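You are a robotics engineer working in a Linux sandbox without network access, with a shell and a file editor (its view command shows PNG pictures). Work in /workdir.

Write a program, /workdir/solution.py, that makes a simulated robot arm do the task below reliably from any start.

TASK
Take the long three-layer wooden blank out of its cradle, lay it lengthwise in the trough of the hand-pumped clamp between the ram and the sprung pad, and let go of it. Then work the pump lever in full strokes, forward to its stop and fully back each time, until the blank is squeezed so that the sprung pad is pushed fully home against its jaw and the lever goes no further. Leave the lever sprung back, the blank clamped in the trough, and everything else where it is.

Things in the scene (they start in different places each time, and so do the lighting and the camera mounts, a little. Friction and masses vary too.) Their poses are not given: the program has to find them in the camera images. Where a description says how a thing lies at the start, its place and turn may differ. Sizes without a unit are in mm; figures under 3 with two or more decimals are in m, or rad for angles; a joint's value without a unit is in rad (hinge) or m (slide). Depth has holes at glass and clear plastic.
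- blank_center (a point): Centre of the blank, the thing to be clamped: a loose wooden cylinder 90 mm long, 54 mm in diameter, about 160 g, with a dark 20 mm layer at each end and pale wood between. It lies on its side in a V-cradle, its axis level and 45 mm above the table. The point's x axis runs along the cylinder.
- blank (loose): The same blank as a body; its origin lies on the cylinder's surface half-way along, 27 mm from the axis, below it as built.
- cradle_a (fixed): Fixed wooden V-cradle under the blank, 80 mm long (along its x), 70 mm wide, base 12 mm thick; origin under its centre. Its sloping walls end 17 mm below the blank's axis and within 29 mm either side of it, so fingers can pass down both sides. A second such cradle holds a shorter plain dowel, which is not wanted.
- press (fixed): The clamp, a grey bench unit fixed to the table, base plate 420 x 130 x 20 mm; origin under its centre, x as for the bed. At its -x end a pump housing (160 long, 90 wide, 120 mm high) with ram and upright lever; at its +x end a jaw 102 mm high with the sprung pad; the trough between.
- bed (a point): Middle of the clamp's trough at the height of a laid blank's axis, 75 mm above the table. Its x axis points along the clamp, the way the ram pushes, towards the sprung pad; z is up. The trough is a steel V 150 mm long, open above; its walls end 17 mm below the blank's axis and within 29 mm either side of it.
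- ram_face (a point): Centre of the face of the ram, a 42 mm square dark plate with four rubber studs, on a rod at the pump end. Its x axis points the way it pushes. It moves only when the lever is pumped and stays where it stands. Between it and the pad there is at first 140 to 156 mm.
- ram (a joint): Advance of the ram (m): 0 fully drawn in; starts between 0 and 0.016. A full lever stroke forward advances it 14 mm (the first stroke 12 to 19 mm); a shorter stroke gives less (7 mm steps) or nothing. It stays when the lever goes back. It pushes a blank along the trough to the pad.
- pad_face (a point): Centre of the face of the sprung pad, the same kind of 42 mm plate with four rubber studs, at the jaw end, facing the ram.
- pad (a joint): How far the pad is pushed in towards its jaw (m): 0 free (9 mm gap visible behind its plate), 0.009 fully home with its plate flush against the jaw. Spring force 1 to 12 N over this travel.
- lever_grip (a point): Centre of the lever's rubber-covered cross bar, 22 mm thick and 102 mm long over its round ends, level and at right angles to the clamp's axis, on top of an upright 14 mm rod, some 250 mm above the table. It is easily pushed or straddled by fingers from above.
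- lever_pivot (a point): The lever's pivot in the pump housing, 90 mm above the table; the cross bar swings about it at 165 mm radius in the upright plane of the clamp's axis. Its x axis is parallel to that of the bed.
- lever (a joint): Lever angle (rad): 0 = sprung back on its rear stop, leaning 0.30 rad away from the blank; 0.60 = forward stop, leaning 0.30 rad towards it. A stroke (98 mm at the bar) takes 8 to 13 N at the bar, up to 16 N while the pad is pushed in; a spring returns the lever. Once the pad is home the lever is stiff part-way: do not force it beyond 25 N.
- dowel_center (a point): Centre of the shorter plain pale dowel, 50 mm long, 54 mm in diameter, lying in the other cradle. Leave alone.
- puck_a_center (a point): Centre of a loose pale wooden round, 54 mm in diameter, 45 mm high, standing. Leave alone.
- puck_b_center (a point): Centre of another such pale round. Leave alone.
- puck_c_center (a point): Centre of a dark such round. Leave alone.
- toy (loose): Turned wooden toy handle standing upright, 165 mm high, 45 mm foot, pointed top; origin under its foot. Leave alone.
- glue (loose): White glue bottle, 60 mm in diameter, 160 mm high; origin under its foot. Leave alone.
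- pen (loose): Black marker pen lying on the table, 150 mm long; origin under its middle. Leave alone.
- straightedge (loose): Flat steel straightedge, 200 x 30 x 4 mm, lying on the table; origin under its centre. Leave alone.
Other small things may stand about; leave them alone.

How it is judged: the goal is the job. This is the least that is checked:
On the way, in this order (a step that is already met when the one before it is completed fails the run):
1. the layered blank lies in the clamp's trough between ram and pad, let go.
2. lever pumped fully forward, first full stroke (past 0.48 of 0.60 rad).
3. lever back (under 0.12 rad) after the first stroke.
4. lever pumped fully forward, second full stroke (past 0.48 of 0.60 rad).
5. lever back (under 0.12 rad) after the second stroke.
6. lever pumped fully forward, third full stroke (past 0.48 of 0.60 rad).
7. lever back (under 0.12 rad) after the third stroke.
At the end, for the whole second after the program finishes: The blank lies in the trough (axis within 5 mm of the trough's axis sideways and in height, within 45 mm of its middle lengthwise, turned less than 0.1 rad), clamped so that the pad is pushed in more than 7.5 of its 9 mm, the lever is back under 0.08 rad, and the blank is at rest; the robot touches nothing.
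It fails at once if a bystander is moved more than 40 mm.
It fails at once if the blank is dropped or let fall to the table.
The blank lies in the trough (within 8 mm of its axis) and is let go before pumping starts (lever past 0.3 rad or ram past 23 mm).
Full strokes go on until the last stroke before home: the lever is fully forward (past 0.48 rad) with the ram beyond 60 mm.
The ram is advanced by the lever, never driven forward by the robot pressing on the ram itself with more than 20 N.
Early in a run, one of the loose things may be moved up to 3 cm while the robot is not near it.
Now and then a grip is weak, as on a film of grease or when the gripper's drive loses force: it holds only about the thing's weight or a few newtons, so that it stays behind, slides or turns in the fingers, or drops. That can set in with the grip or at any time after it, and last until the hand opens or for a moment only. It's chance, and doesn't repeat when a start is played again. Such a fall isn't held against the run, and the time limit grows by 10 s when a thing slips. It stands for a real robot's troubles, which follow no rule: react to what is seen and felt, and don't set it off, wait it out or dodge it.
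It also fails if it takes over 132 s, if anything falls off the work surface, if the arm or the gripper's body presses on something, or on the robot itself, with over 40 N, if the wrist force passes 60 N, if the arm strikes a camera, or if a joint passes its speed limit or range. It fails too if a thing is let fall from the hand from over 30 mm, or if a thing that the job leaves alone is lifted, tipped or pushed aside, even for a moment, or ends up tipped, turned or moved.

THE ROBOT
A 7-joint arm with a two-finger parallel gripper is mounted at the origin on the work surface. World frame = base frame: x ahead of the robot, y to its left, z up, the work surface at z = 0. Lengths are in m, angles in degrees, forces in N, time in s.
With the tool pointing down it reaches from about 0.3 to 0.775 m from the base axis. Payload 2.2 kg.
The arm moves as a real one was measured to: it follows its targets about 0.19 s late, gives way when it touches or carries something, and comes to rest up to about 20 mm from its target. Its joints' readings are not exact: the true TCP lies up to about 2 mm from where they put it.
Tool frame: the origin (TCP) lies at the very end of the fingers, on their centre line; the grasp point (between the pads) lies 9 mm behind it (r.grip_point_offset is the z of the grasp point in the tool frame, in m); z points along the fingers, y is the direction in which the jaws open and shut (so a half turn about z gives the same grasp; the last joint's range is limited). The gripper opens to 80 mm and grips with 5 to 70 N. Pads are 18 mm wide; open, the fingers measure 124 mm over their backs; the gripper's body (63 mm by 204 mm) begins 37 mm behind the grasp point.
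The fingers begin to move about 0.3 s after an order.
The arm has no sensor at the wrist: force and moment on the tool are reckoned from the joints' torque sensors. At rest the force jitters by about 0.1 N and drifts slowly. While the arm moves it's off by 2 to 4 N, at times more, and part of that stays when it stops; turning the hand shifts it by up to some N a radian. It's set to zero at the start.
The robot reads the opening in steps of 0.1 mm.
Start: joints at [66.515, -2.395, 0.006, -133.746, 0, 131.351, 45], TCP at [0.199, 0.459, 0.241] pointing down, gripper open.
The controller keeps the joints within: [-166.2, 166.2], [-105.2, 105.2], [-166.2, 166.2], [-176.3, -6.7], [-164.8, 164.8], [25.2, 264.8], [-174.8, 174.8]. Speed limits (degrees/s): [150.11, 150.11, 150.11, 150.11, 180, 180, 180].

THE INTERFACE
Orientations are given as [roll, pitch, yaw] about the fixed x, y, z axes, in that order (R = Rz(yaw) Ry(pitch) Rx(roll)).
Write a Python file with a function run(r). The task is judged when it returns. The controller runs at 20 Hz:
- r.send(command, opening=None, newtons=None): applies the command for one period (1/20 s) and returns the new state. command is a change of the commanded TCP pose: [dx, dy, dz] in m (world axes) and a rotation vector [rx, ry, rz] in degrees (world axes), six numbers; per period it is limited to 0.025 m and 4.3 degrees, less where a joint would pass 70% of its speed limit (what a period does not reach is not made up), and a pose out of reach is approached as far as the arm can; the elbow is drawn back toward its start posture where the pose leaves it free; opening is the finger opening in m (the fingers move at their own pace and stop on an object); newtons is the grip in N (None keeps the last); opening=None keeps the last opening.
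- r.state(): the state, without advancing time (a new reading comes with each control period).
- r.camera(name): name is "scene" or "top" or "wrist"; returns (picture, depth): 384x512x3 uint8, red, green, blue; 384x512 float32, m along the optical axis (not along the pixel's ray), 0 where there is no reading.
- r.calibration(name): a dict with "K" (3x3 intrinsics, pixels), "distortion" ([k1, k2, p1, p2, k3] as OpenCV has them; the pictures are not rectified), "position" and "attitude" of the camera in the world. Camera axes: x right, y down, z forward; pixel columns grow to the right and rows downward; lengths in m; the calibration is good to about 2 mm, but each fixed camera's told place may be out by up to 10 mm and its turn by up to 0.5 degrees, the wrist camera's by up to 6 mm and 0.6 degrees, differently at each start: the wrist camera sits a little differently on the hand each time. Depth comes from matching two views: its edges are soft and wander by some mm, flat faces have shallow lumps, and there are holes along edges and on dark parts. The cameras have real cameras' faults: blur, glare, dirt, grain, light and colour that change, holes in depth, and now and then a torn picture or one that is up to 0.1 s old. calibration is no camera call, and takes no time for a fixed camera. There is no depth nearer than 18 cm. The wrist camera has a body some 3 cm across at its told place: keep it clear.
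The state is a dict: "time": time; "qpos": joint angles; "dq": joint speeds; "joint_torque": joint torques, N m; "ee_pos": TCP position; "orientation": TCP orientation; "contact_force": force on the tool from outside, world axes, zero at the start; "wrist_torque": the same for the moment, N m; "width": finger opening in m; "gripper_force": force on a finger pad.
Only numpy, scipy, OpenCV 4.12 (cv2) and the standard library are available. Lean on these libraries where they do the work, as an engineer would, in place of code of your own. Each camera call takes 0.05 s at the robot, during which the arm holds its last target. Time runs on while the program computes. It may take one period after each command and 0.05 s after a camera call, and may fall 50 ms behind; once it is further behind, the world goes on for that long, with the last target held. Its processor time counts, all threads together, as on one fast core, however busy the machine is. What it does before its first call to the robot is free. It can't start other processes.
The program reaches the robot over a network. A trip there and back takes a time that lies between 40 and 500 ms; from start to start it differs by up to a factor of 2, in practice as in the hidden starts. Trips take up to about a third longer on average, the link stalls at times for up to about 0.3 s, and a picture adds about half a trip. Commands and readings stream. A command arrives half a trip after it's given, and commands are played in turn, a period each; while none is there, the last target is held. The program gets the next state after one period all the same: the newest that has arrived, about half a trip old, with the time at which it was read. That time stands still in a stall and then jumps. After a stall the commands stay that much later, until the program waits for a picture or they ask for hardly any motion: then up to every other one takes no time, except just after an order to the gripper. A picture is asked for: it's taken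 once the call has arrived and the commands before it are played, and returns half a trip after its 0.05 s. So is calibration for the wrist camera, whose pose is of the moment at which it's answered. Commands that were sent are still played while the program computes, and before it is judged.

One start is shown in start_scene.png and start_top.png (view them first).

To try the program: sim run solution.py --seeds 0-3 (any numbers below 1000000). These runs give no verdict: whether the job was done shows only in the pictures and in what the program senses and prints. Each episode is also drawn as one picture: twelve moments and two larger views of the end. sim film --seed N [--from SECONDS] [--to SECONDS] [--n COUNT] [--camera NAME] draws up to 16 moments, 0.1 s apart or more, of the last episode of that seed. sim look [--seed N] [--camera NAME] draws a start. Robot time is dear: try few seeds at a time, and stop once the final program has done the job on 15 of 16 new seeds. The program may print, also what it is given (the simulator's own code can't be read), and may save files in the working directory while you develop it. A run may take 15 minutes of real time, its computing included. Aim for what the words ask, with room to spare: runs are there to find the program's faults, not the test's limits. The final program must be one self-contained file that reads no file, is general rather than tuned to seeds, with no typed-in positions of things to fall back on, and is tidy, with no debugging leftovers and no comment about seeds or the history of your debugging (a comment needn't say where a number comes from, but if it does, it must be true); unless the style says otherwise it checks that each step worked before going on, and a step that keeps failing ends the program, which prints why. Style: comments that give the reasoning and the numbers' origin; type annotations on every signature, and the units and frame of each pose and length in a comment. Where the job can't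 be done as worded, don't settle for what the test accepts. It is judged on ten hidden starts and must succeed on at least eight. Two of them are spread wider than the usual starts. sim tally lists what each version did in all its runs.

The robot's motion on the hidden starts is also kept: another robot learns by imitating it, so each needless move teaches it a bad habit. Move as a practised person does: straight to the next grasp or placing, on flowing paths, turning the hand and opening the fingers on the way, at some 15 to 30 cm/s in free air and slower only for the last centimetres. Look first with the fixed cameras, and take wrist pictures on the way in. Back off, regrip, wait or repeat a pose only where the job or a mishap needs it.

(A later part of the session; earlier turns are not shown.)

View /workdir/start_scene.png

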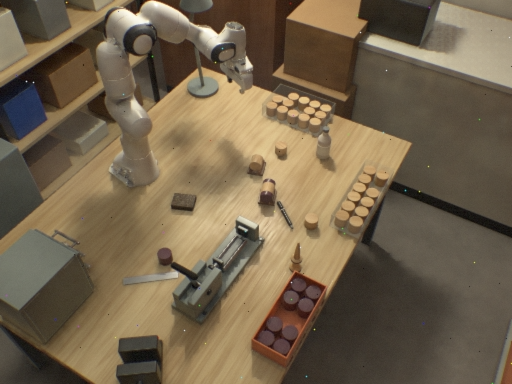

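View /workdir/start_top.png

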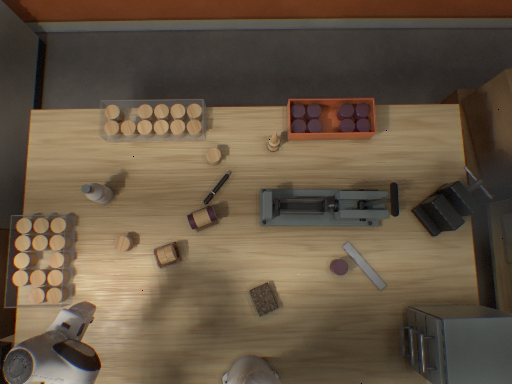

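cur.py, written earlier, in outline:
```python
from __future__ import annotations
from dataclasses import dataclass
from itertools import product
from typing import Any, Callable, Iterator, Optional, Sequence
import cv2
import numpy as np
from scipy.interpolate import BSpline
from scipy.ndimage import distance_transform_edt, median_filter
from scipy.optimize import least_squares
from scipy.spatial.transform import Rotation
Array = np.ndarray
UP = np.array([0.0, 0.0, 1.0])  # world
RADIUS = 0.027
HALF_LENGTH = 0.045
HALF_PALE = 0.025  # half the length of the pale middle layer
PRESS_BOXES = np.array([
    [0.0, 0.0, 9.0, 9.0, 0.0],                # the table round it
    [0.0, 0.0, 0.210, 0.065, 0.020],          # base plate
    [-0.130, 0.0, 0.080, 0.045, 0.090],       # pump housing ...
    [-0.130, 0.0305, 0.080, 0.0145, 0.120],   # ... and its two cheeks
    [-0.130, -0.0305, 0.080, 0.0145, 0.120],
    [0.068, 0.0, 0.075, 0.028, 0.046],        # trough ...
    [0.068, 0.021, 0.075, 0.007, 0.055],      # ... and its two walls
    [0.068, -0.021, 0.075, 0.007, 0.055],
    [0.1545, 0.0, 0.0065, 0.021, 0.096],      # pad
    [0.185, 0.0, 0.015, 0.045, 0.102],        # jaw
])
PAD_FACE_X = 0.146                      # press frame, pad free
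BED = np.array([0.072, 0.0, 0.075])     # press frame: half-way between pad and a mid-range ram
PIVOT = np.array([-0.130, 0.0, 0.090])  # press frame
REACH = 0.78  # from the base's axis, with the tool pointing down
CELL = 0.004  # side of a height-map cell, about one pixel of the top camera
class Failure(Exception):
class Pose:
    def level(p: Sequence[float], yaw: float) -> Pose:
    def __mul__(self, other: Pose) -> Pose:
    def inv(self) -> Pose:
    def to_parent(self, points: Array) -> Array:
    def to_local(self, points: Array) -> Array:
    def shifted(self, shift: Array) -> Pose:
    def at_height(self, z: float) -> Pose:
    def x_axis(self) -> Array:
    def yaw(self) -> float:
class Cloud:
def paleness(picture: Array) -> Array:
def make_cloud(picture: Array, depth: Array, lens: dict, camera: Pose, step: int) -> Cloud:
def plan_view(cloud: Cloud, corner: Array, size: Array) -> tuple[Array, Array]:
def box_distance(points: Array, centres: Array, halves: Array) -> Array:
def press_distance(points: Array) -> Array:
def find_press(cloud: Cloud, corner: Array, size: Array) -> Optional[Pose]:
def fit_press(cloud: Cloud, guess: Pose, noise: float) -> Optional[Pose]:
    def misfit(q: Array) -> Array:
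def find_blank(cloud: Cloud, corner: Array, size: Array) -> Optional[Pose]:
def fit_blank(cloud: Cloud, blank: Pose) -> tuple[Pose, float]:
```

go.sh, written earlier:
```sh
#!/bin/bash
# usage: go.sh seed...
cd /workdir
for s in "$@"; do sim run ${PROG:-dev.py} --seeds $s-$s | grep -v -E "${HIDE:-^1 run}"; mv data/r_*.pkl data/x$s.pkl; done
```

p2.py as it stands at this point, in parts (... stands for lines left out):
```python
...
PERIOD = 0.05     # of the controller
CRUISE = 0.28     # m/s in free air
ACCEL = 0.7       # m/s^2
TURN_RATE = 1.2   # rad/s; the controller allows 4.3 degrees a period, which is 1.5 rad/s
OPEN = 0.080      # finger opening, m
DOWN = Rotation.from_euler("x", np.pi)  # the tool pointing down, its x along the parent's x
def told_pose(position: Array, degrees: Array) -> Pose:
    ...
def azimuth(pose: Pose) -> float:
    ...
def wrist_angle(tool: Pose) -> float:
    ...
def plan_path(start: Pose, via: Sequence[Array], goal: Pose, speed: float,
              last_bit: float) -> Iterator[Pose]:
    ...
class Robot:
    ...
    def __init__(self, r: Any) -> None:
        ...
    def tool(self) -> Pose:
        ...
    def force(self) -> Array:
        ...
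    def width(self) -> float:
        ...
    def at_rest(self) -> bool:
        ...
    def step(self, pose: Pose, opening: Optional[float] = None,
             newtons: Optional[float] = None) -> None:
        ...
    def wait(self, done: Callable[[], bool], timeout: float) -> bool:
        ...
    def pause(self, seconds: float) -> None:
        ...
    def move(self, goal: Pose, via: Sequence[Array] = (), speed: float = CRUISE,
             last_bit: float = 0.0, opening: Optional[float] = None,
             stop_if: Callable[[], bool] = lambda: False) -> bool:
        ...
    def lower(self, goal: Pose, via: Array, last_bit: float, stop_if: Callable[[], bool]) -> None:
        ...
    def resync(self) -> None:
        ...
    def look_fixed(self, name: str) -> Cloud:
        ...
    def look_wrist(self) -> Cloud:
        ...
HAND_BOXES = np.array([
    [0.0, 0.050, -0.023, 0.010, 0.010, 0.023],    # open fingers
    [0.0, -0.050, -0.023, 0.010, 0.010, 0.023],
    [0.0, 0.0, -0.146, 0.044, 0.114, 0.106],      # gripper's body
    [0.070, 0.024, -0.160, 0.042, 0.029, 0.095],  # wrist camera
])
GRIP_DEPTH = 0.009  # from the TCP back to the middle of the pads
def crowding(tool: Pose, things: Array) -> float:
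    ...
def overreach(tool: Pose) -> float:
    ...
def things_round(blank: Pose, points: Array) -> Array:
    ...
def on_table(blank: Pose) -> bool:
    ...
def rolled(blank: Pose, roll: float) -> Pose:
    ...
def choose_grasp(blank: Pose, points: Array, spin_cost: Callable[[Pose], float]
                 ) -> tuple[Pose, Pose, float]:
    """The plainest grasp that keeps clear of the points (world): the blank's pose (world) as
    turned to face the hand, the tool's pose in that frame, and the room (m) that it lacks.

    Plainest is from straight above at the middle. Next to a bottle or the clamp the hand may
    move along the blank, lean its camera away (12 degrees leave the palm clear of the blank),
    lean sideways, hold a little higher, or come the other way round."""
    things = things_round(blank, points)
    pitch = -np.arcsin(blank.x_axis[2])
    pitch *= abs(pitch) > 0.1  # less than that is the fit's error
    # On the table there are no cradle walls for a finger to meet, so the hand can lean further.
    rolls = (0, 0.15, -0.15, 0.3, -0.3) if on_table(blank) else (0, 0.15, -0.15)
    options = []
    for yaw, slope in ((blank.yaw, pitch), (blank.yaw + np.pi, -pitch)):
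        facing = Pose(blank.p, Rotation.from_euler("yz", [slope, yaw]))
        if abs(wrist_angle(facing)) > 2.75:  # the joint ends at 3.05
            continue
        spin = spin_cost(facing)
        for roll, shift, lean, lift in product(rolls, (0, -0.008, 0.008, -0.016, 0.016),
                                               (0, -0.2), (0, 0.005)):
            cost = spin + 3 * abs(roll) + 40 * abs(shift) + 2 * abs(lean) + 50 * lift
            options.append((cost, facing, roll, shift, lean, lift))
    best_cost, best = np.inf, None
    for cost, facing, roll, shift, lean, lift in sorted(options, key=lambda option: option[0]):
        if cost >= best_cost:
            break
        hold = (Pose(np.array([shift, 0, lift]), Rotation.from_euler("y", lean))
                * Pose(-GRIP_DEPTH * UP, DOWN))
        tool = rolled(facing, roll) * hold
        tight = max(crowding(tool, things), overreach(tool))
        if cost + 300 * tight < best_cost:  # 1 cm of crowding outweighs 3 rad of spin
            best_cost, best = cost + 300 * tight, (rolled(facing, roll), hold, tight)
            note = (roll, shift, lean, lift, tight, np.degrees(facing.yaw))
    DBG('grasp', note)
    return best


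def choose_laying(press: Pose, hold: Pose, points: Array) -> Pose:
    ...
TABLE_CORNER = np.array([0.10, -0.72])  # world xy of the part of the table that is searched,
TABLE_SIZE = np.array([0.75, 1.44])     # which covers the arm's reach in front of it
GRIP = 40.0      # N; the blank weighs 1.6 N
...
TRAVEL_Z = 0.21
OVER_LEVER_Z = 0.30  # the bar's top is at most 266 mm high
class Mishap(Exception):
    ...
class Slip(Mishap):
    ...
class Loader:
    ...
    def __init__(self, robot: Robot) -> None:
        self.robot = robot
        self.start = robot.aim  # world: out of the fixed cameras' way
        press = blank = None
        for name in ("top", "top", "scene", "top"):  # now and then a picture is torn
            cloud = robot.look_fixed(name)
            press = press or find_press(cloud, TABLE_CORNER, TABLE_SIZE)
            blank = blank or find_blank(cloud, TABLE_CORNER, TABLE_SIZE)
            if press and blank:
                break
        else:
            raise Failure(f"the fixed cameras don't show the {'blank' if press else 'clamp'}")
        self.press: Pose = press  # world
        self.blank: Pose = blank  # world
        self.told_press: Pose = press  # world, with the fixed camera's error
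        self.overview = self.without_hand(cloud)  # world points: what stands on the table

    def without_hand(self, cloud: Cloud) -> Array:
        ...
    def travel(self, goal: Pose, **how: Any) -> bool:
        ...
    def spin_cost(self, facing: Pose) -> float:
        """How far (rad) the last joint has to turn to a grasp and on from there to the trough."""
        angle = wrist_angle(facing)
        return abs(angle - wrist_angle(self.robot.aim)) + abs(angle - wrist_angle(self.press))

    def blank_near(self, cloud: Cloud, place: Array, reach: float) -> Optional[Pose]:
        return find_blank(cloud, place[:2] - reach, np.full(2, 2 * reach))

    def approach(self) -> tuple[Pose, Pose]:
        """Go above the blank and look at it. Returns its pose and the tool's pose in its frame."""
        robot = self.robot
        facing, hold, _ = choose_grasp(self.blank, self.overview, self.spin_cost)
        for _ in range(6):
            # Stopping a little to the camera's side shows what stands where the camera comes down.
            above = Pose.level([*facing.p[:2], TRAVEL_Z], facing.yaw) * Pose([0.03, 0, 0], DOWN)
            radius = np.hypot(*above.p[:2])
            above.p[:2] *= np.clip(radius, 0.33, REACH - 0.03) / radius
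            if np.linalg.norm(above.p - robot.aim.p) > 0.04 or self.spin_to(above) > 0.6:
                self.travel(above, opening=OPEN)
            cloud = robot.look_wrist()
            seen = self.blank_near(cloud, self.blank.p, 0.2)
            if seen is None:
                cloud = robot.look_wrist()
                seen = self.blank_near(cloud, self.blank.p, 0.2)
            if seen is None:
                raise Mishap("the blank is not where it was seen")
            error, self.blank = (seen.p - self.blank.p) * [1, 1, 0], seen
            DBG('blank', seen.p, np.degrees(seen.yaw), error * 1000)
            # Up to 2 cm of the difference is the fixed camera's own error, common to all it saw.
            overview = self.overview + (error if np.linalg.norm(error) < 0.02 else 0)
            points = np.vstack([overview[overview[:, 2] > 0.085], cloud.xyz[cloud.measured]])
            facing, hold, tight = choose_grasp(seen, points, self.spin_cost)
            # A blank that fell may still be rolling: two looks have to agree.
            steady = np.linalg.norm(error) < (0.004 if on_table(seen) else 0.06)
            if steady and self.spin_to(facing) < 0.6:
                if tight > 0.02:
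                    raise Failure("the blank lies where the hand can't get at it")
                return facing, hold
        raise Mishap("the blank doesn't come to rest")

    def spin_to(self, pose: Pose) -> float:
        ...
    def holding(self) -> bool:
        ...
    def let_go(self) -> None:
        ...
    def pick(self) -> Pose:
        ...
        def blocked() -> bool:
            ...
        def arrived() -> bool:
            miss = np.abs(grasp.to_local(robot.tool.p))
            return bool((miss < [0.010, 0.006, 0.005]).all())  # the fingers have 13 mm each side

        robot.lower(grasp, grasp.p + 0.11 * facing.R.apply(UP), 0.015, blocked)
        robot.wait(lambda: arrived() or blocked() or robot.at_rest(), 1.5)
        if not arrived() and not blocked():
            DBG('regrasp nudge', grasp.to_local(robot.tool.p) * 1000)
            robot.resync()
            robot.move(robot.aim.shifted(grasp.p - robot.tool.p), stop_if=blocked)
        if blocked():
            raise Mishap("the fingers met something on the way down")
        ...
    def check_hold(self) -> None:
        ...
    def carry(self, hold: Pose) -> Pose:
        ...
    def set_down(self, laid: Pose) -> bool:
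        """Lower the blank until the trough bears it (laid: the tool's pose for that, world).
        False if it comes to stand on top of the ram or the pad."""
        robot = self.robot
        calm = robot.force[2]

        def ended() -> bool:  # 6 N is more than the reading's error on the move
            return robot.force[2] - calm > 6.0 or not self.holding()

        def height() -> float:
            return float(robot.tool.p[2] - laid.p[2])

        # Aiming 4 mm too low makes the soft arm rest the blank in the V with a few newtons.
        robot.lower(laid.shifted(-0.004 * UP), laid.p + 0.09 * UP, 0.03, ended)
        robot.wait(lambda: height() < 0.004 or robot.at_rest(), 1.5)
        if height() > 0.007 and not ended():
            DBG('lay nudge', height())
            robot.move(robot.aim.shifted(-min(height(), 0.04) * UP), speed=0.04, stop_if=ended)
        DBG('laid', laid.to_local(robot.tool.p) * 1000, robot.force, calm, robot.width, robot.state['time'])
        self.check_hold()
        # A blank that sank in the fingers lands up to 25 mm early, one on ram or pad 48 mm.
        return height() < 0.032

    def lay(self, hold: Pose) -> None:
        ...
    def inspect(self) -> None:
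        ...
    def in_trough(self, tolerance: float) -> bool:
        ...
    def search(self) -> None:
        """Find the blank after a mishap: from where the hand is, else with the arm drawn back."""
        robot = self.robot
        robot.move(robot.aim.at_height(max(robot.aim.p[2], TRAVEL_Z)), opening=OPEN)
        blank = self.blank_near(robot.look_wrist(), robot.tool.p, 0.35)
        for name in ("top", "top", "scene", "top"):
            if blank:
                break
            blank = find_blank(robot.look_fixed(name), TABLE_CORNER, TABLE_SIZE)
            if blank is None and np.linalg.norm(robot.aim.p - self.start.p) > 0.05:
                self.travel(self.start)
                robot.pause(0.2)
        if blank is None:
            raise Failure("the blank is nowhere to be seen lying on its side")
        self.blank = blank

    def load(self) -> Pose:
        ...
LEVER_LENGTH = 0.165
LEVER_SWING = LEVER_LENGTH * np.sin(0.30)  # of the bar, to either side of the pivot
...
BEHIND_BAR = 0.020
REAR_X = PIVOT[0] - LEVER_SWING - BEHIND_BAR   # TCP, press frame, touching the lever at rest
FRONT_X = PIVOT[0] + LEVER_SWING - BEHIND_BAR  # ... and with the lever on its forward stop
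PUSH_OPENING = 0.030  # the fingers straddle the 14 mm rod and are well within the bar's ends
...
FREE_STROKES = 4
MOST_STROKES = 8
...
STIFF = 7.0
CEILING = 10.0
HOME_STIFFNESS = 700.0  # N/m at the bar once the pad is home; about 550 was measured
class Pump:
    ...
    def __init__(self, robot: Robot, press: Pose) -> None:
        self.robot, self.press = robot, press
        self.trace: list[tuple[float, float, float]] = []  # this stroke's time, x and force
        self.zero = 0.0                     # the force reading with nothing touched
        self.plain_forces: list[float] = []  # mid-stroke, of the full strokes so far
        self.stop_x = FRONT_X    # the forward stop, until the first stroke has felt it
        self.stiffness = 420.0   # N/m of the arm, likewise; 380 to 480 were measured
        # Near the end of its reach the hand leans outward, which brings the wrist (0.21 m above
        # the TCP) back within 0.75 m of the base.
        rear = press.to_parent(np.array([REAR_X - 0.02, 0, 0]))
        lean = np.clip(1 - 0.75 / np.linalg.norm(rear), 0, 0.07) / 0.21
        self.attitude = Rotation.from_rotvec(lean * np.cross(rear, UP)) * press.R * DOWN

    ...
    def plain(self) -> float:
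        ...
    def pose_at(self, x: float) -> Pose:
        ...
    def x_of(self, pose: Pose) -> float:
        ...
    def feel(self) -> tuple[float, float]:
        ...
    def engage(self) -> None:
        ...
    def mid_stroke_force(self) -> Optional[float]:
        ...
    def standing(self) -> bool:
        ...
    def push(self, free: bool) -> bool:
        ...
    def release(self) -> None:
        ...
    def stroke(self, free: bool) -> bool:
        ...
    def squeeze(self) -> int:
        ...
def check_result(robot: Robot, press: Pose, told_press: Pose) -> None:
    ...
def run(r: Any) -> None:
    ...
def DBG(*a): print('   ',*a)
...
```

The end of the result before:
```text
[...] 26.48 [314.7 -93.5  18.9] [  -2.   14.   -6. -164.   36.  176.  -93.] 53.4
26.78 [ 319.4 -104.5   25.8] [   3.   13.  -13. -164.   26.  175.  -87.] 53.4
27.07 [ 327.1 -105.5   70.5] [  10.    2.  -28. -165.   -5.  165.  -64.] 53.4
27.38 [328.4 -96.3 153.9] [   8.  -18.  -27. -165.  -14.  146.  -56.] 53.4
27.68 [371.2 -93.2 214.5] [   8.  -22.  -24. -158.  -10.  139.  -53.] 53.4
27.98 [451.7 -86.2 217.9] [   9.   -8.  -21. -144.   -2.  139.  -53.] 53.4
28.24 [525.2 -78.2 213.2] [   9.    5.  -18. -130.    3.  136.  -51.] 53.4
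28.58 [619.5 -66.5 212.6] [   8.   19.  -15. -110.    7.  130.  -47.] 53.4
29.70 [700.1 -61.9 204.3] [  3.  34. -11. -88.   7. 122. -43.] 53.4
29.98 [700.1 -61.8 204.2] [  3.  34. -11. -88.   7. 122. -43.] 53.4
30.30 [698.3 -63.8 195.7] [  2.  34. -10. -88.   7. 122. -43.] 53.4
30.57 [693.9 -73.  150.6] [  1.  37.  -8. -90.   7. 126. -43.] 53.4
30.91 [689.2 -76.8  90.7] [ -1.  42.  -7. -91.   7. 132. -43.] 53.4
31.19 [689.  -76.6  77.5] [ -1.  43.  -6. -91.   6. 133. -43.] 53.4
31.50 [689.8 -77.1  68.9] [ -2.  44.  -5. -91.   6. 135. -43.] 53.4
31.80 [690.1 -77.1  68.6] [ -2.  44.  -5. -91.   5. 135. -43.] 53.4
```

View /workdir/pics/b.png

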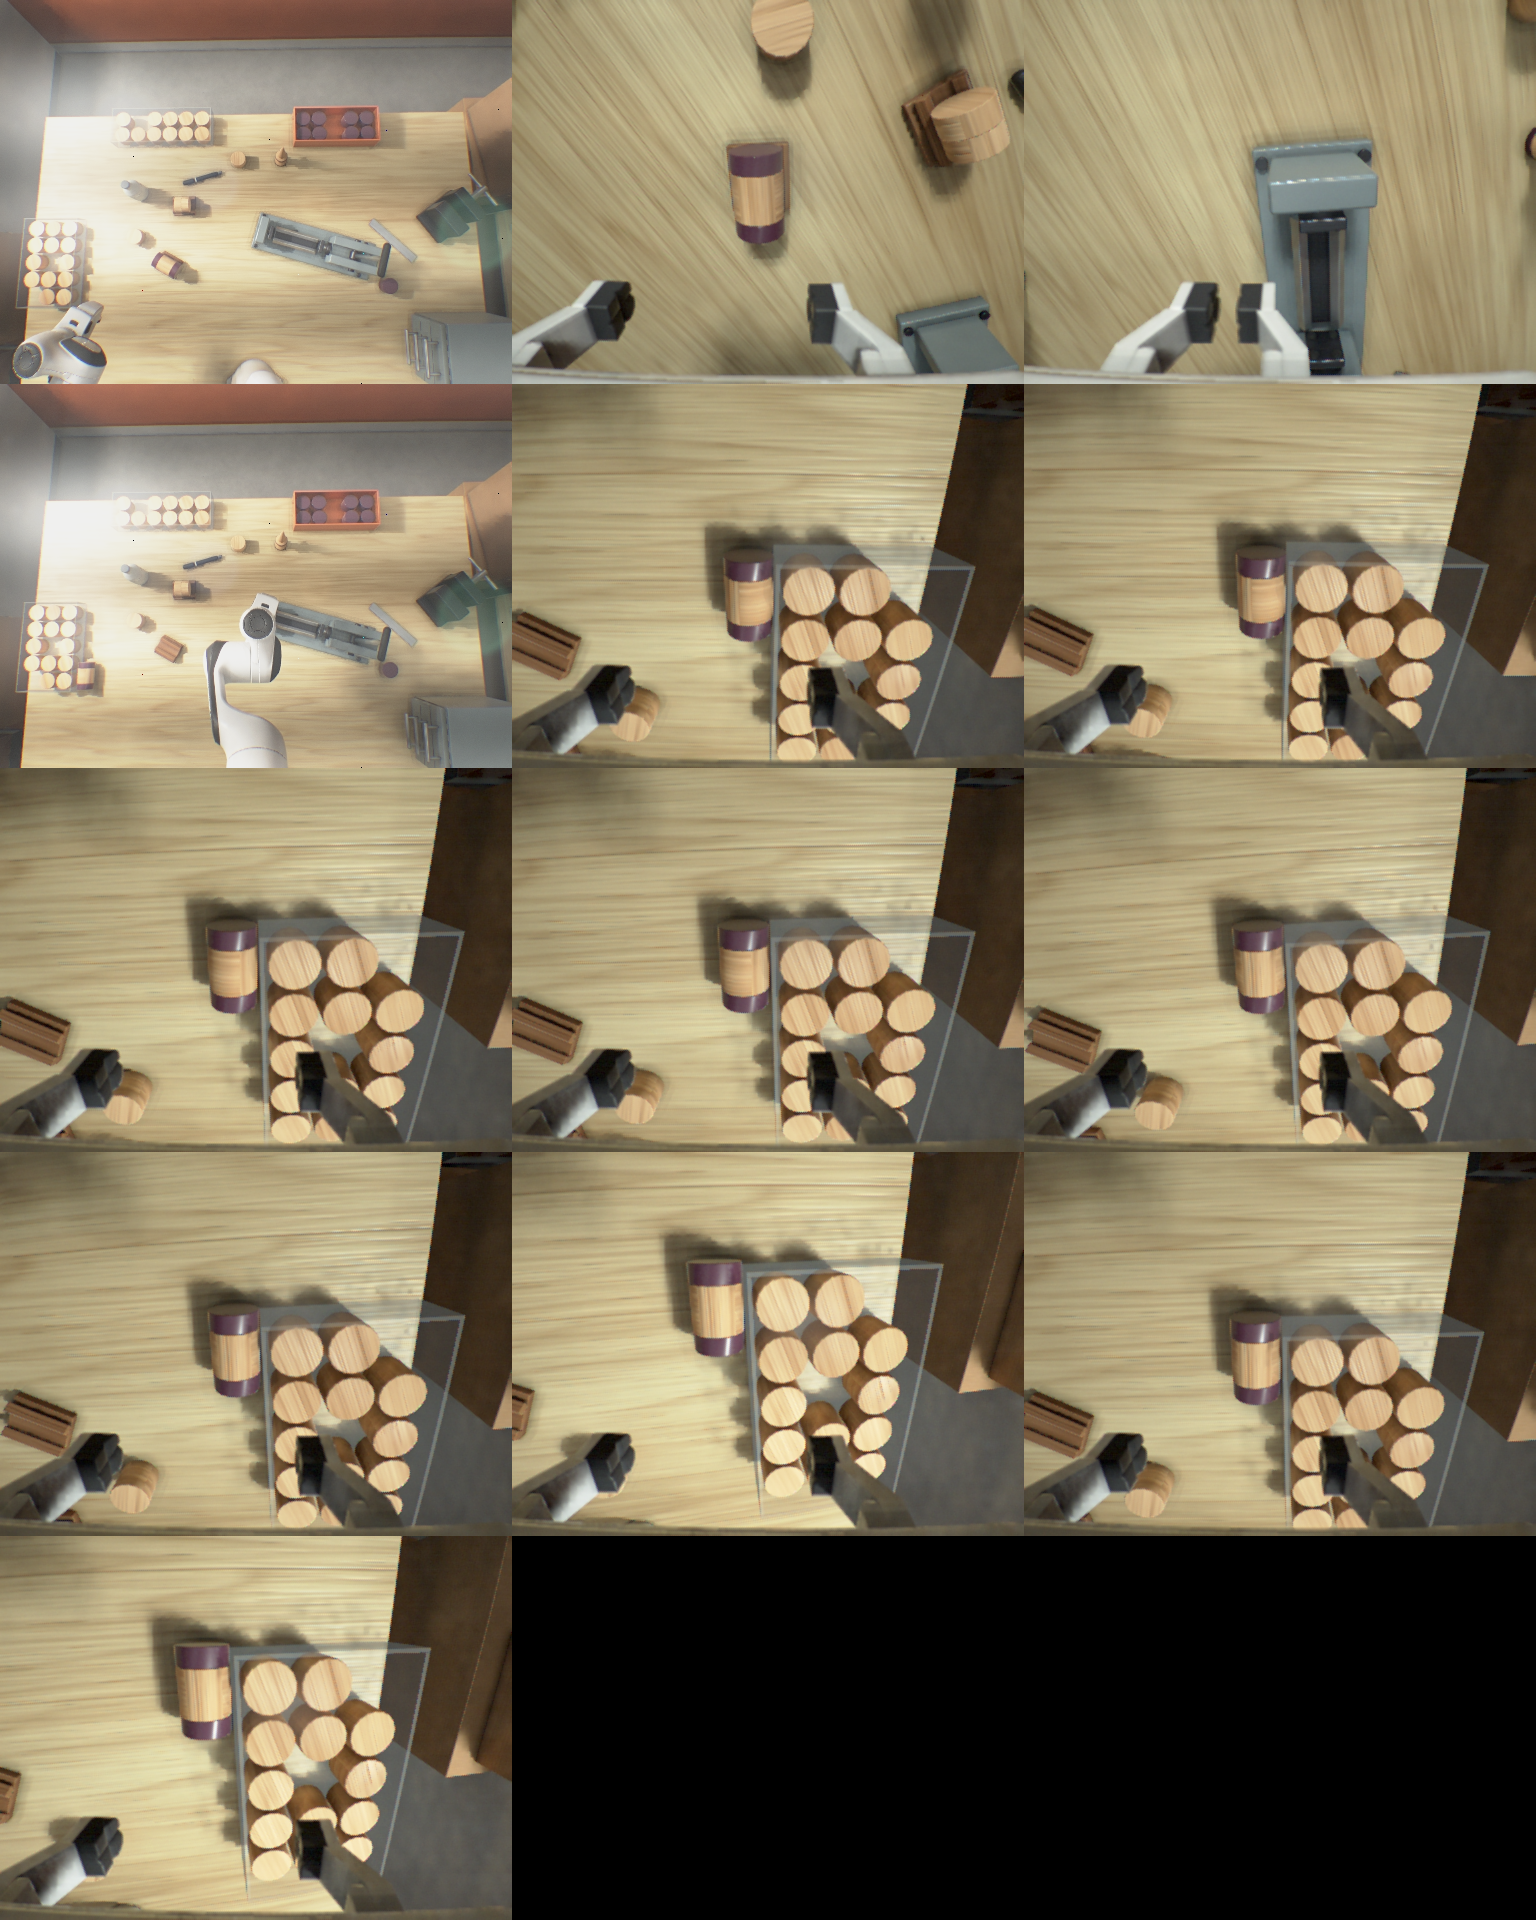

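```bash
cd /workdir; python3 - <<'E'
def rep(s,a,b):
    assert s.count(a)==1,(s.count(a),a)
    return s.replace(a,b)
def between(s,a,b,new):
    i=s.index(a); j=s.index(b,i); return s[:i]+new+s[j:]
s=open('p2.py').read()
s=rep(s,'''stop_if=blocked)
        if blocked():''','''stop_if=blocked)
            robot.wait(lambda: arrived() or blocked(), 1.2)
        if blocked() or not arrived():''')
s=rep(s,"robot.wait(lambda: height() < 0.004 or robot.at_rest(), 1.5)","robot.wait(lambda: height() < 0.004 or robot.at_rest() or not self.holding(), 1.5)")
s=between(s,'''        for name in ("top", "top", "scene", "top"):
            if blank:''',"        self.blank = blank\n",'''        blank = blank or self.blank_on("top") or self.blank_on("scene")
        if blank is None:
            self.travel(self.start)
            robot.pause(0.2)
            blank = self.blank_on("top") or self.blank_on("scene") or self.blank_on("top")
        if blank is None:
            raise Failure("the blank is not to be seen lying on its side within reach")
''')
s=rep(s,"    def approach(",'''    def blank_on(self, camera: str) -> Optional[Pose]:
        return find_blank(self.robot.look_fixed(camera), TABLE_CORNER, TABLE_SIZE)

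    def approach(''')
s=s.replace("380 to 480 were","380 to 510 were")
open('p2.py','w').write(s)
E
cat p1.py p2.py > cur.py
sed -e 's/^        spin = spin_cost(facing)/        spin = -spin_cost(facing)/' -e 's/1 - 0.75 \/ np/1 - 0.5 \/ np/' -e 's/^                                               (0, -0.2), (0, 0.005))/(-0.2,), (0, 0.005))/' cur.py > cur2.py; sed 's/import cur$/import cur2 as cur/' dev.py > dev2.py; diff cur.py cur2.py
export HIDE='press score|press fit|1 run|bias|cand|stroke full 1'
PROG=dev2.py ./go.sh 0;  ./go.sh 100 101 102 103 104
```

```text
509c509
<         spin = spin_cost(facing)
---
>         spin = -spin_cost(facing)
511c511
<                                                (0, -0.2), (0, 0.005)):
---
> (-0.2,), (0, 0.005)):
851c851
<         lean = np.clip(1 - 0.75 / np.linalg.norm(rear), 0, 0.07) / 0.21
---
>         lean = np.clip(1 - 0.5 / np.linalg.norm(rear), 0, 0.07) / 0.21
seed 0: ran (46.28 s, 0.64 s of it while the program computed)
  peaks (forces smoothed over 0.04 s; joint_speed as a share of its limit): {'wrist_N': 20.41, 'joint_speed': 0.59}
  printed:
        grasp (0, 0, -0.2, 0, 0.0, np.float64(-83.46618794780466))
        blank [0.574 0.212 0.045] 97.36955529179487 [-13.969   4.319   0.   ]
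        grasp (0, 0, -0.2, 0, 0.0, np.float64(-82.63044470820515))
        grip [ 1.43  -3.529  0.05 ] 0.053392 40.006815791130066 [  1.556 -12.155   0.315] 7.1
        lay 0 0.0
        laid [ 2.069 -1.62  -3.563] [-1.376  0.617 -0.993] 0.12949336613094564 0.053392 12.675
        in trough [78.5   -0.257 75.217] [1.    0.002 0.001]
        engaged [-3.889  1.392  5.461] [-2.292 -0.054 -1.837] 17.6667
        K 365.3181502825379
        stroke full 0 plain None maxx -133.8 peak 19.5 aim -86.4 t 39.8 k 410.9712390308275 r 0.6889511800687728
    The lever turned stiff after 5 full strokes: the pad is home.
    The lever is back, at 0.01 rad.
    The blank is at the jaw, seen 5 mm from its clamped place.
    END 42.0917
    TRUTH blank [111.129   1.636  75.177]
seed 0 drawn, picture: /workdir/pics/film_27_0.png
seed 100: ran (38.67 s, 0.63 s of it while the program computed)
  peaks (forces smoothed over 0.04 s; joint_speed as a share of its limit): {'wrist_N': 21.06, 'joint_speed': 0.43}
  printed:
        grasp (0, 0, 0, 0, 0.0, np.float64(113.40604178105204))
        blank [0.472 0.337 0.045] 116.01232819222746 [-0.83   7.301  0.   ]
        grasp (0, 0, 0, 0, 0.0, np.float64(116.01232819222746))
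        grip [-0.393  0.3   -1.776] 0.053392 39.91651018615812 [3.446 2.262 0.489] 6.0667
        lay 0 0.0
        laid [-2.498 -5.443 -3.229] [-0.429  1.932  2.007] -0.9968268162482392 0.053392 10.8917
        in trough [69.472 -0.36  74.417] [1.    0.    0.001]
        engaged [0.014 2.604 5.732] [ 0.221  1.743 -0.412] 15.9167
        K 499.4588429655455
        stroke full 0 plain None maxx -133.3 peak 20.1 aim -92.2 t 32.4 k 488.63221642363925 r 0.4966253188156538
    The lever turned stiff after 4 full strokes: the pad is home.
    The lever is back, at -0.01 rad.
    The blank is at the jaw, seen 3 mm from its clamped place.
    END 34.525
    TRUTH blank [109.534   0.804  74.443]
seed 100 drawn, picture: /workdir/pics/film_28_100.png
seed 101: ran (40.48 s, 0.63 s of it while the program computed)
  peaks (forces smoothed over 0.04 s; joint_speed as a share of its limit): {'wrist_N': 20.31, 'joint_speed': 0.43}
  printed:
        grasp (0, 0, 0, 0, 0.0, np.float64(73.99603834282244))
        blank [0.695 0.148 0.044] 75.62367745821598 [ 3.545 -3.653 -0.   ]
        grasp (0, 0, 0, 0, 0.0, np.float64(75.62367745821598))
        grip [-1.633 -1.082  0.221] 0.053392 40.00026226043701 [-1.596  0.262 -0.254] 6.575
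        lay 0 0.0
        laid [ 2.336 -3.347 -2.152] [-1.824  0.031 -0.695] -0.08794170460434403 0.053392 11.075
        in trough [71.805  0.6   74.328] [ 1.     0.002 -0.002]
        engaged [1.305 5.033 3.468] [-2.257 -0.242 -0.199] 15.7167
        K 430.4691950295072
        stroke full 0 plain None maxx -168.3 peak 20.2 aim -123.4 t 34.5 k 450.0369729277782 r 0.5841299386321798
    The lever turned stiff after 5 full strokes: the pad is home.
    The lever is back, at -0.01 rad.
    The blank is at the jaw, seen 3 mm from its clamped place.
    END 36.45
    TRUTH blank [109.501   1.298  74.286]
seed 101 drawn, picture: /workdir/pics/film_29_101.png
seed 102: ran (47.34 s, 0.66 s of it while the program computed)
  peaks (forces smoothed over 0.04 s; joint_speed as a share of its limit): {'wrist_N': 19.19, 'joint_speed': 0.33}
  printed:
        grasp (0, 0, 0, 0, 0.0, np.float64(106.07381677026349))
        blank [0.574 0.282 0.045] 114.20255005332693 [-6.474  1.75   0.   ]
        grasp (0, 0, 0, 0, 0.0, np.float64(114.20255005332693))
        grip [ 1.546 -1.334 -1.129] 0.053392 40.03163158893585 [ 1.261  0.019 -0.46 ] 6.9583
        lay 0 0.0
        laid [ 1.661 -6.452 -3.583] [ 0.025 -0.435  2.234] -1.198445851617229 0.053392 12.125
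        in trough [73.342  0.618 74.782] [ 1.     0.007 -0.   ]
        engaged [0.967 7.404 5.764] [ 1.159  0.229 -0.261] 17.6167
        K 431.92762629968746
        stroke full 0 plain None maxx -138.7 peak 19.3 aim -95.4 t 40.5 k 445.8876042354046 r 0.6451037880582807
    The lever turned stiff after 5 full strokes: the pad is home.
    The lever is back, at -0.01 rad.
    The blank is at the jaw, seen 5 mm from its clamped place.
    END 42.9833
    TRUTH blank [111.468   0.539  74.757]
seed 102 drawn, picture: /workdir/pics/film_30_102.png
seed 103: ran (44.7 s, 0.79 s of it while the program computed)
  peaks (forces smoothed over 0.04 s; joint_speed as a share of its limit): {'wrist_N': 20.01, 'joint_speed': 0.39}
  printed:
        grasp (0.15, -0.008, -0.2, 0, np.float64(0.0003496649084306332), np.float64(88.1739985116641))
        blank [0.575 0.177 0.045] 90.53960332537416 [ 7.26 -8.29  0.  ]
        grasp (0.15, -0.016, -0.2, 0.005, np.float64(0.0024021690993240416), np.float64(90.53960332537416))
        grip [ 0.759 -3.273  1.292] 0.053392 40.01732110977173 [-5.329 -0.915  0.755] 6.6417
        lay 0 0.0
        laid [ 2.265 -2.554 -0.971] [-15.852  -4.281  31.864] -1.9550097568089972 0.053392 11.1333
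        in trough [72.135  0.114 74.769] [ 1.     0.007 -0.   ]
        engaged [1.354 3.601 2.452] [ 0.214  0.555 -1.147] 16.0083
        K 411.4337172843093
        stroke full 0 plain None maxx -132.6 peak 19.0 aim -89.8 t 38.5 k 443.2566537391668 r 0.5430736655014566
    The lever turned stiff after 5 full strokes: the pad is home.
    The lever is back, at -0.00 rad.
    The blank is at the jaw, seen 2 mm from its clamped place.
    END 40.5833
    TRUTH blank [110.58    0.911  74.742]
seed 103 drawn, picture: /workdir/pics/film_31_103.png
seed 104: ran (42.01 s, 0.67 s of it while the program computed)
  peaks (forces smoothed over 0.04 s; joint_speed as a share of its limit): {'wrist_N': 22.03, 'joint_speed': 0.31}
  printed:
        grasp (-0.15, 0.016, 0, 0.005, np.float64(0.015480944471424698), np.float64(87.48987846483152))
        blank [0.502 0.453 0.045] 88.64520082227466 [ 2.044 -2.996  0.   ]
        grasp (-0.15, 0, 0, 0.005, np.float64(0.018719930708043325), np.float64(88.64520082227466))
        grip [-2.778  1.436 -3.755] 0.053250000000000006 40.000296235084534 [1.891 1.686 0.331] 6.1
        lay 0 0.0
        laid [ 0.983 -0.146 -3.706] [ 0.368  1.308 -2.55 ] -1.3281034142585124 0.053250000000000006 11.125
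        in trough [74.428  0.166 74.579] [ 1.    -0.001  0.001]
        engaged [-2.197  1.643  2.943] [0.417 1.235 0.218] 15.8333
        K 434.5569237263487
        stroke full 0 plain None maxx -132.1 peak 20.1 aim -84.7 t 36.0 k 424.0815261497257 r 0.6515753162649696
    The lever turned stiff after 5 full strokes: the pad is home.
    The lever is back, at -0.00 rad.
    The blank is at the jaw, seen 1 mm from its clamped place.
    END 37.95
    TRUTH blank [110.443   1.15   74.63 ]
seed 104 drawn, picture: /workdir/pics/film_32_104.png
```

```bash
cd /workdir; wc -l p1.py p2.py; python3 - <<'E'
import pickle,numpy as np,cv2
np.set_printoptions(precision=1,suppress=True,linewidth=170)
rows=[]
for k in (103,104):
    log,pics,cal,notes=pickle.load(open(f'data/x{k}.pkl','rb'))
    tops=[p for n,p,z,s in pics if n=='top']
    cr=lambda p:cv2.resize(p[120:270,60:260],(512,384),interpolation=cv2.INTER_CUBIC)
    rows.append(np.hstack([cr(tops[0]),cr(tops[-1]),pics[1][1]])[...,::-1])
    for c,o,s in log[::2]:
        if 4.8<s['time']<6.9 or (k==103 and 10.3<s['time']<12): print(k,'%.2f'%s['time'],s['ee_pos']*1000,s['contact_force'],round(s['width']*1000,1),round(s['gripper_force'],1))
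cv2.imwrite('pics/b.png',np.vstack(rows))
E
sim film --seed 104 --from 4.5 --to 8 --n 12
```

View /workdir/pics/b.png

```text
  278 p1.py
  749 p2.py
 1027 total
103 4.92 [577.  170.4 137.3] [-0.2 -0.4  0.3] 79.9 0.0
103 5.00 [577.  164.5 120.7] [ 0.3 -0.2 -1.9] 79.9 0.0
103 5.12 [576.8 160.1  98.2] [-0.3 -0.4 -0.9] 79.9 0.0
103 5.21 [576.5 159.3  81.2] [-0.1  0.9 -0.7] 79.9 0.0
103 5.32 [575.6 159.6  63.9] [ 0.4  0.8 -1.5] 79.9 0.0
103 5.42 [575.  160.4  52.9] [-0.8  1.3 -1.7] 79.9 0.0
103 5.51 [575.  161.1  46.9] [-0.   0.3 -1. ] 79.9 0.0
103 5.61 [575.4 161.6  43.1] [ 1.6  0.9 -1.4] 79.9 0.0
103 5.61 [575.4 161.6  43.1] [ 1.6  0.9 -1.4] 79.9 0.0
103 5.61 [575.4 161.6  43.1] [ 1.6  0.9 -1.4] 79.9 0.0
103 5.91 [576.4 162.5  39.4] [-0.7  0.6  0.4] 79.9 0.0
103 6.02 [576.7 162.7  39.7] [-0.4  0.7  0.1] 79.9 0.0
103 6.11 [576.9 162.7  39.8] [-0.4  0.4 -0.3] 79.9 0.0
103 6.22 [576.9 163.2  39.9] [-0.7  0.1  0.1] 79.9 0.0
103 6.32 [577.  163.7  40. ] [-0.6  0.4 -0.3] 79.9 0.0
103 6.41 [577.  163.7  40.1] [-0.6  0.5 -0.1] 74.6 0.0
103 6.51 [577.1 163.6  40.1] [-11.3  -0.7   6.5] 65.2 6.1
103 6.61 [572.2 164.   40.2] [-15.   -3.6  10.4] 55.4 7.9
103 6.67 [571.1 164.1  40.4] [-5.8 -0.7  2.6] 53.4 40.0
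103 6.80 [571.1 164.1  40.4] [-5.3 -0.2  1.3] 53.4 40.0
103 10.34 [444.1  61.5 139.6] [-0.4  1.5 -2.3] 53.4 40.0
103 10.40 [444.1  60.  127.7] [-0.5  1.2 -3.1] 53.4 40.0
103 10.53 [442.7  56.5 103.9] [-1.5  1.3 -3.6] 53.4 40.0
103 10.64 [442.4  54.7  91.9] [-1.1  0.6 -2.7] 53.4 40.0
103 10.72 [443.3  54.3  87.1] [-0.5  1.5 -3.3] 53.4 40.0
103 10.84 [445.6  54.7  82.3] [-0.9  0.9 -2.7] 53.4 40.0
103 10.93 [447.1  55.3  79.3] [-0.5  1.2 -2.5] 53.4 40.0
103 11.04 [448.5  55.7  75.2] [-0.8  1.3 -1.9] 53.4 40.0
103 11.13 [449.7  55.8  71.5] [-15.9  -4.3  31.9] 53.4 40.0
103 11.23 [449.8  55.7  71.4] [-11.2  -0.9   9.5] 53.4 40.0
103 11.32 [449.7  55.7  71.4] [-10.7  -0.8   9. ] 53.4 40.0
103 11.43 [449.7  55.7  71.5] [-10.2  -0.5   8. ] 53.4 40.0
103 11.53 [449.7  55.7  71.4] [-10.   -0.7   7.3] 53.4 40.0
103 11.63 [449.7  55.7  71.5] [-9.8 -0.8  7.1] 53.4 40.0
103 11.74 [449.7  55.7  71.4] [-10.3  -0.9   7.4] 53.5 16.8
103 11.84 [450.9  56.   70.6] [-2.5  0.8  0.6] 60.4 0.4
103 11.94 [452.7  56.7  69. ] [-1.2  0.3 -0.3] 69.9 0.0
104 4.85 [493.4 449.4  44.4] [0.3 0.8 0.4] 79.9 0.0
104 4.96 [494.5 449.4  42.1] [-1.   0.3  0.2] 79.9 0.0
104 5.06 [495.6 449.6  41.1] [-0.1  0.6 -0.1] 79.9 0.0
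104 5.13 [496.3 449.8  40.8] [-0.   0.3  0.3] 79.9 0.0
104 5.25 [496.9 450.   40.9] [0.2 0.7 0.3] 79.9 0.0
104 5.35 [497.2 450.1  41.1] [0.2 0.5 1. ] 79.9 0.0
104 5.46 [497.2 450.2  41.2] [0.3 0.5 1.2] 79.9 0.0
104 5.56 [497.3 450.2  41.2] [0.2 0.6 1. ] 79.9 0.0
104 5.62 [497.3 450.1  41.2] [0.3 0.4 0.9] 79.9 0.0
104 5.76 [497.4 450.   41.2] [0.1 0.5 1.3] 79.9 0.0
104 5.83 [497.4 450.   41.2] [0.2 0.6 1.3] 77.2 0.0
104 5.96 [498.6 449.9  41.7] [2.2 1.8 0.6] 65.2 0.9
104 6.05 [502.1 449.9  43.8] [4.1 1.7 2.7] 56.1 1.9
104 6.14 [503.5 449.5  44.2] [ 0.8  1.5 -0.5] 53.3 40.0
104 6.24 [503.5 449.5  44. ] [1.2 1.1 1.6] 53.3 40.0
104 6.34 [503.5 449.5  44. ] [1.1 1.4 1.6] 53.3 40.0
104 6.46 [503.5 449.5  44. ] [1.2 1.3 1.6] 53.3 40.0
104 6.55 [503.5 449.5  44. ] [1.1 1.4 1.8] 53.3 40.0
104 6.65 [503.6 449.6  44.1] [ 0.6  1.1 -0.3] 53.3 40.0
104 6.73 [503.9 449.9  44.6] [-0.5  1.9 -1.5] 53.3 40.0
104 6.85 [505.6 451.8  51.2] [-0.8  0.6 -3.2] 53.3 40.0
picture: /workdir/pics/part_0_104.png
```

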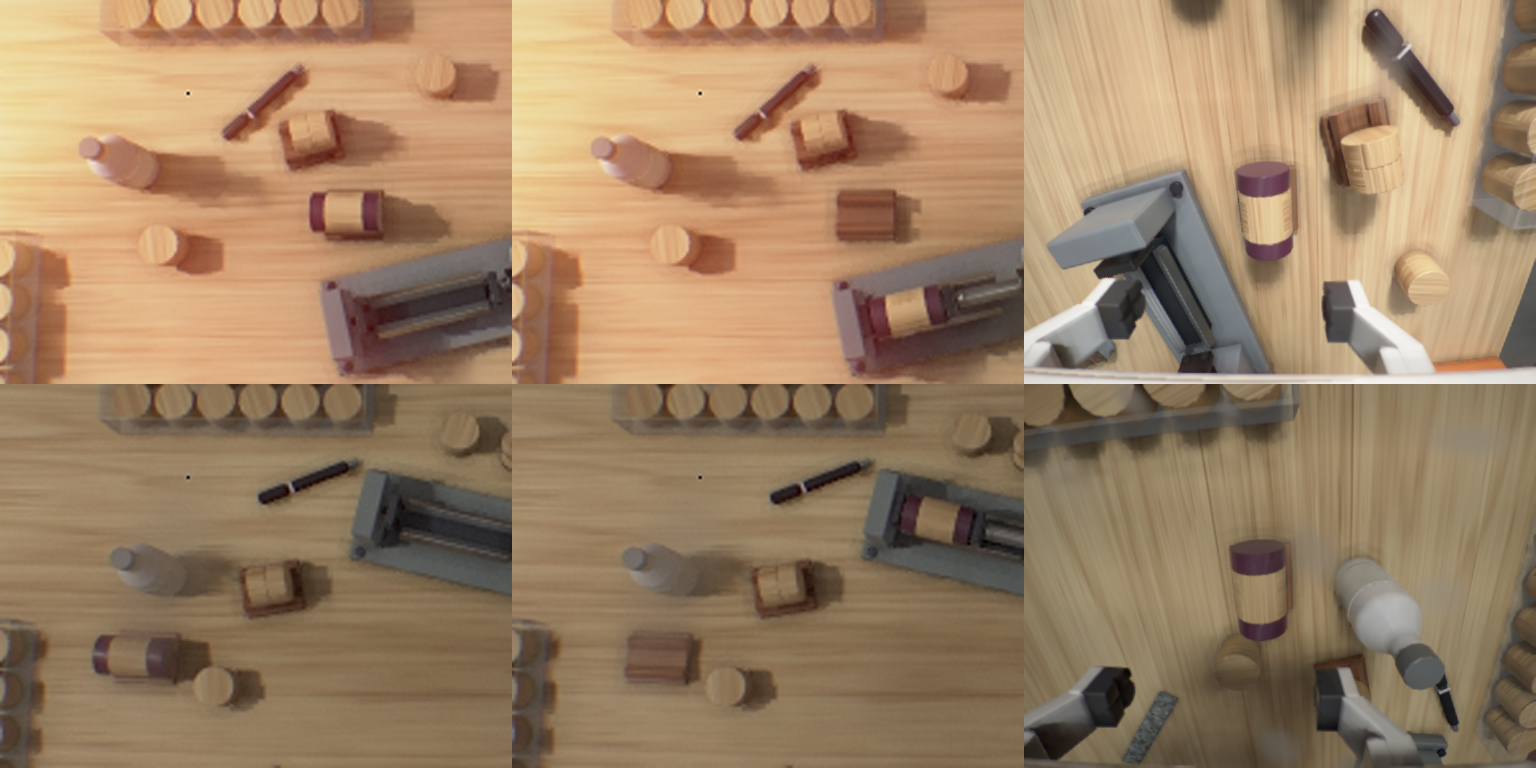

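```bash
cd /workdir; cat > st.py <<'E'
import pickle,numpy as np,sys
from scipy.spatial.transform import Rotation as Ro
np.set_printoptions(precision=0,suppress=True,linewidth=220)
for k in sys.argv[1:]:
    log,pics,cal,notes=pickle.load(open(f'data/x{k}.pkl','rb'))
    t=np.array([s['time'] for c,o,s in log]); P=np.array([s['ee_pos'] for c,o,s in log]); C=np.cumsum([c[:3] for c,o,s in log],0)+P[0]
    for j in (1,2):
        i=np.searchsorted(t,pics[j][3]['time']-0.01); e=next(n for n in range(i,len(log)) if log[n][1] is not None)+8
        y=Ro.from_euler('xyz',log[e][2]['orientation'],degrees=True).apply([0,1,0]); y[2]=0
        if j==1: ref=(C[i-1]-P[0]*0)@y
        ref=C[i-1]@y
        print(k,j,'cmd y',(C[i:e:3]@y-ref)*1000,'\n     mea y',(P[i:e:3]@y-ref)*1000,'\n     mea z',P[i:e:3,2]*1000)
E
python3 st.py 1 3 100 101 102
```

```text
1 1 cmd y [-0. -0. -0. -0. -0. -0. -0. -0. -0. -0. -0. -0. -0. -0. -0. -0.] 
     mea y [-3. -3. -2. -3. -2. -2. -1. -1. -2. -3. -5. -6. -6. -6. -6. -6.] 
     mea z [206. 207. 207. 206. 203. 192. 159. 127.  91.  64.  48.  42.  40.  39.  39.  39.]
1 2 cmd y [-0. -1. -3. -5. -6. -7. -7. -7. -7. -7. -7. -7. -7. -7. -7. -7. -7. -7. -7. -7. -7. -7. -7.] 
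     mea y [  1.   1.   1.   1.   0.  -4.  -7. -10. -12. -13. -14. -14. -14. -13. -13. -13. -13. -13. -13. -13. -13. -13. -13.] 
     mea z [207. 207. 207. 207. 205. 191. 170. 138. 112.  95.  87.  82.  77.  77.  77.  77.  77.  77.  77.  77.  77.  77.  77.]
3 1 cmd y [0. 0. 0. 0. 0. 1. 1. 1. 1. 1. 1. 1. 1. 1. 1. 1.] 
     mea y [-3. -2. -2. -2. -2. -1.  0.  1.  1. -0. -1. -3. -3. -3. -4. -4.] 
     mea z [206. 207. 207. 207. 206. 200. 181. 147. 117.  83.  62.  47.  41.  39.  39.  39.]
3 2 cmd y [-0. -1. -3. -5. -7. -7. -7. -7. -7. -7. -7. -7. -7. -7. -7. -7. -7. -7. -7. -7. -7. -7. -7.] 
     mea y [  3.   3.   3.   3.   3.  -0.  -6. -10. -11. -12. -13. -13. -13. -14. -13. -13. -13. -13. -13. -13. -13. -13. -13.] 
     mea z [204. 204. 204. 204. 204. 198. 179. 154. 127. 104.  91.  85.  79.  75.  74.  74.  74.  74.  74.  73.  73.  73.  73.]
100 1 cmd y [1. 3. 4. 5. 6. 7. 7. 6. 6. 6. 6. 6. 6. 6. 6.] 
     mea y [-4. -4. -4. -4. -4. -3.  0.  2.  3.  2. -1. -2. -2. -2. -1.] 
     mea z [207. 207. 207. 207. 205. 194. 172. 139. 107.  77.  56.  44.  38.  37.  36.]
100 2 cmd y [-0. -2. -4. -6. -7. -7. -6. -5. -4. -2. -0.  0.  0.  0.  0.] 
     mea y [  2.   2.   2.   2.   1.  -3.  -7. -10. -12. -13. -13. -13. -11.  -8.  -6.] 
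     mea z [202. 202. 202. 202. 199. 188. 167. 136. 108.  90.  81.  76.  71.  69.  67.]
101 1 cmd y [1. 2. 4. 5. 7. 8. 7. 6. 6. 7. 8. 8. 8. 8.] 
     mea y [-3. -3. -3. -3. -2.  1.  4.  5.  5.  3.  1.  1.  1.  1.] 
     mea z [205. 207. 207. 206. 198. 181. 150. 120.  92.  62.  46.  38.  35.  34.]
101 2 cmd y [-0. -1. -1. -0.  1.  2.  4.  5.  6.  9. 10. 10. 10. 10. 10.] 
     mea y [ 2.  2.  2.  2. -1. -3. -4. -4. -5. -6. -4. -2. -0.  2.  2.] 
     mea z [203. 203. 203. 202. 197. 177. 150. 120.  95.  82.  77.  72.  66.  64.  64.]
102 1 cmd y [ 1.  1. -1. -3. -4. -5. -6. -7. -7. -7. -7. -7. -7. -7. -7.] 
     mea y [ -3.  -3.  -3.  -3.  -3.  -4.  -4.  -5.  -6.  -8. -10. -12. -13. -13. -13.] 
     mea z [206. 206. 206. 206. 206. 201. 184. 155. 121.  91.  67.  47.  40.  37.  36.]
102 2 cmd y [ -1.  -3.  -5.  -7.  -9. -11. -11. -10.  -8.  -6.  -4.  -3.  -3.  -3.  -3.  -3.  -3.] 
     mea y [  3.   3.   3.   3.   3.   1.  -4.  -9. -13. -15. -17. -17. -17. -14. -11.  -9.  -8.] 
     mea z [201. 201. 201. 201. 201. 197. 186. 162. 128. 103.  86.  80.  75.  71.  69.  68.  67.]
```

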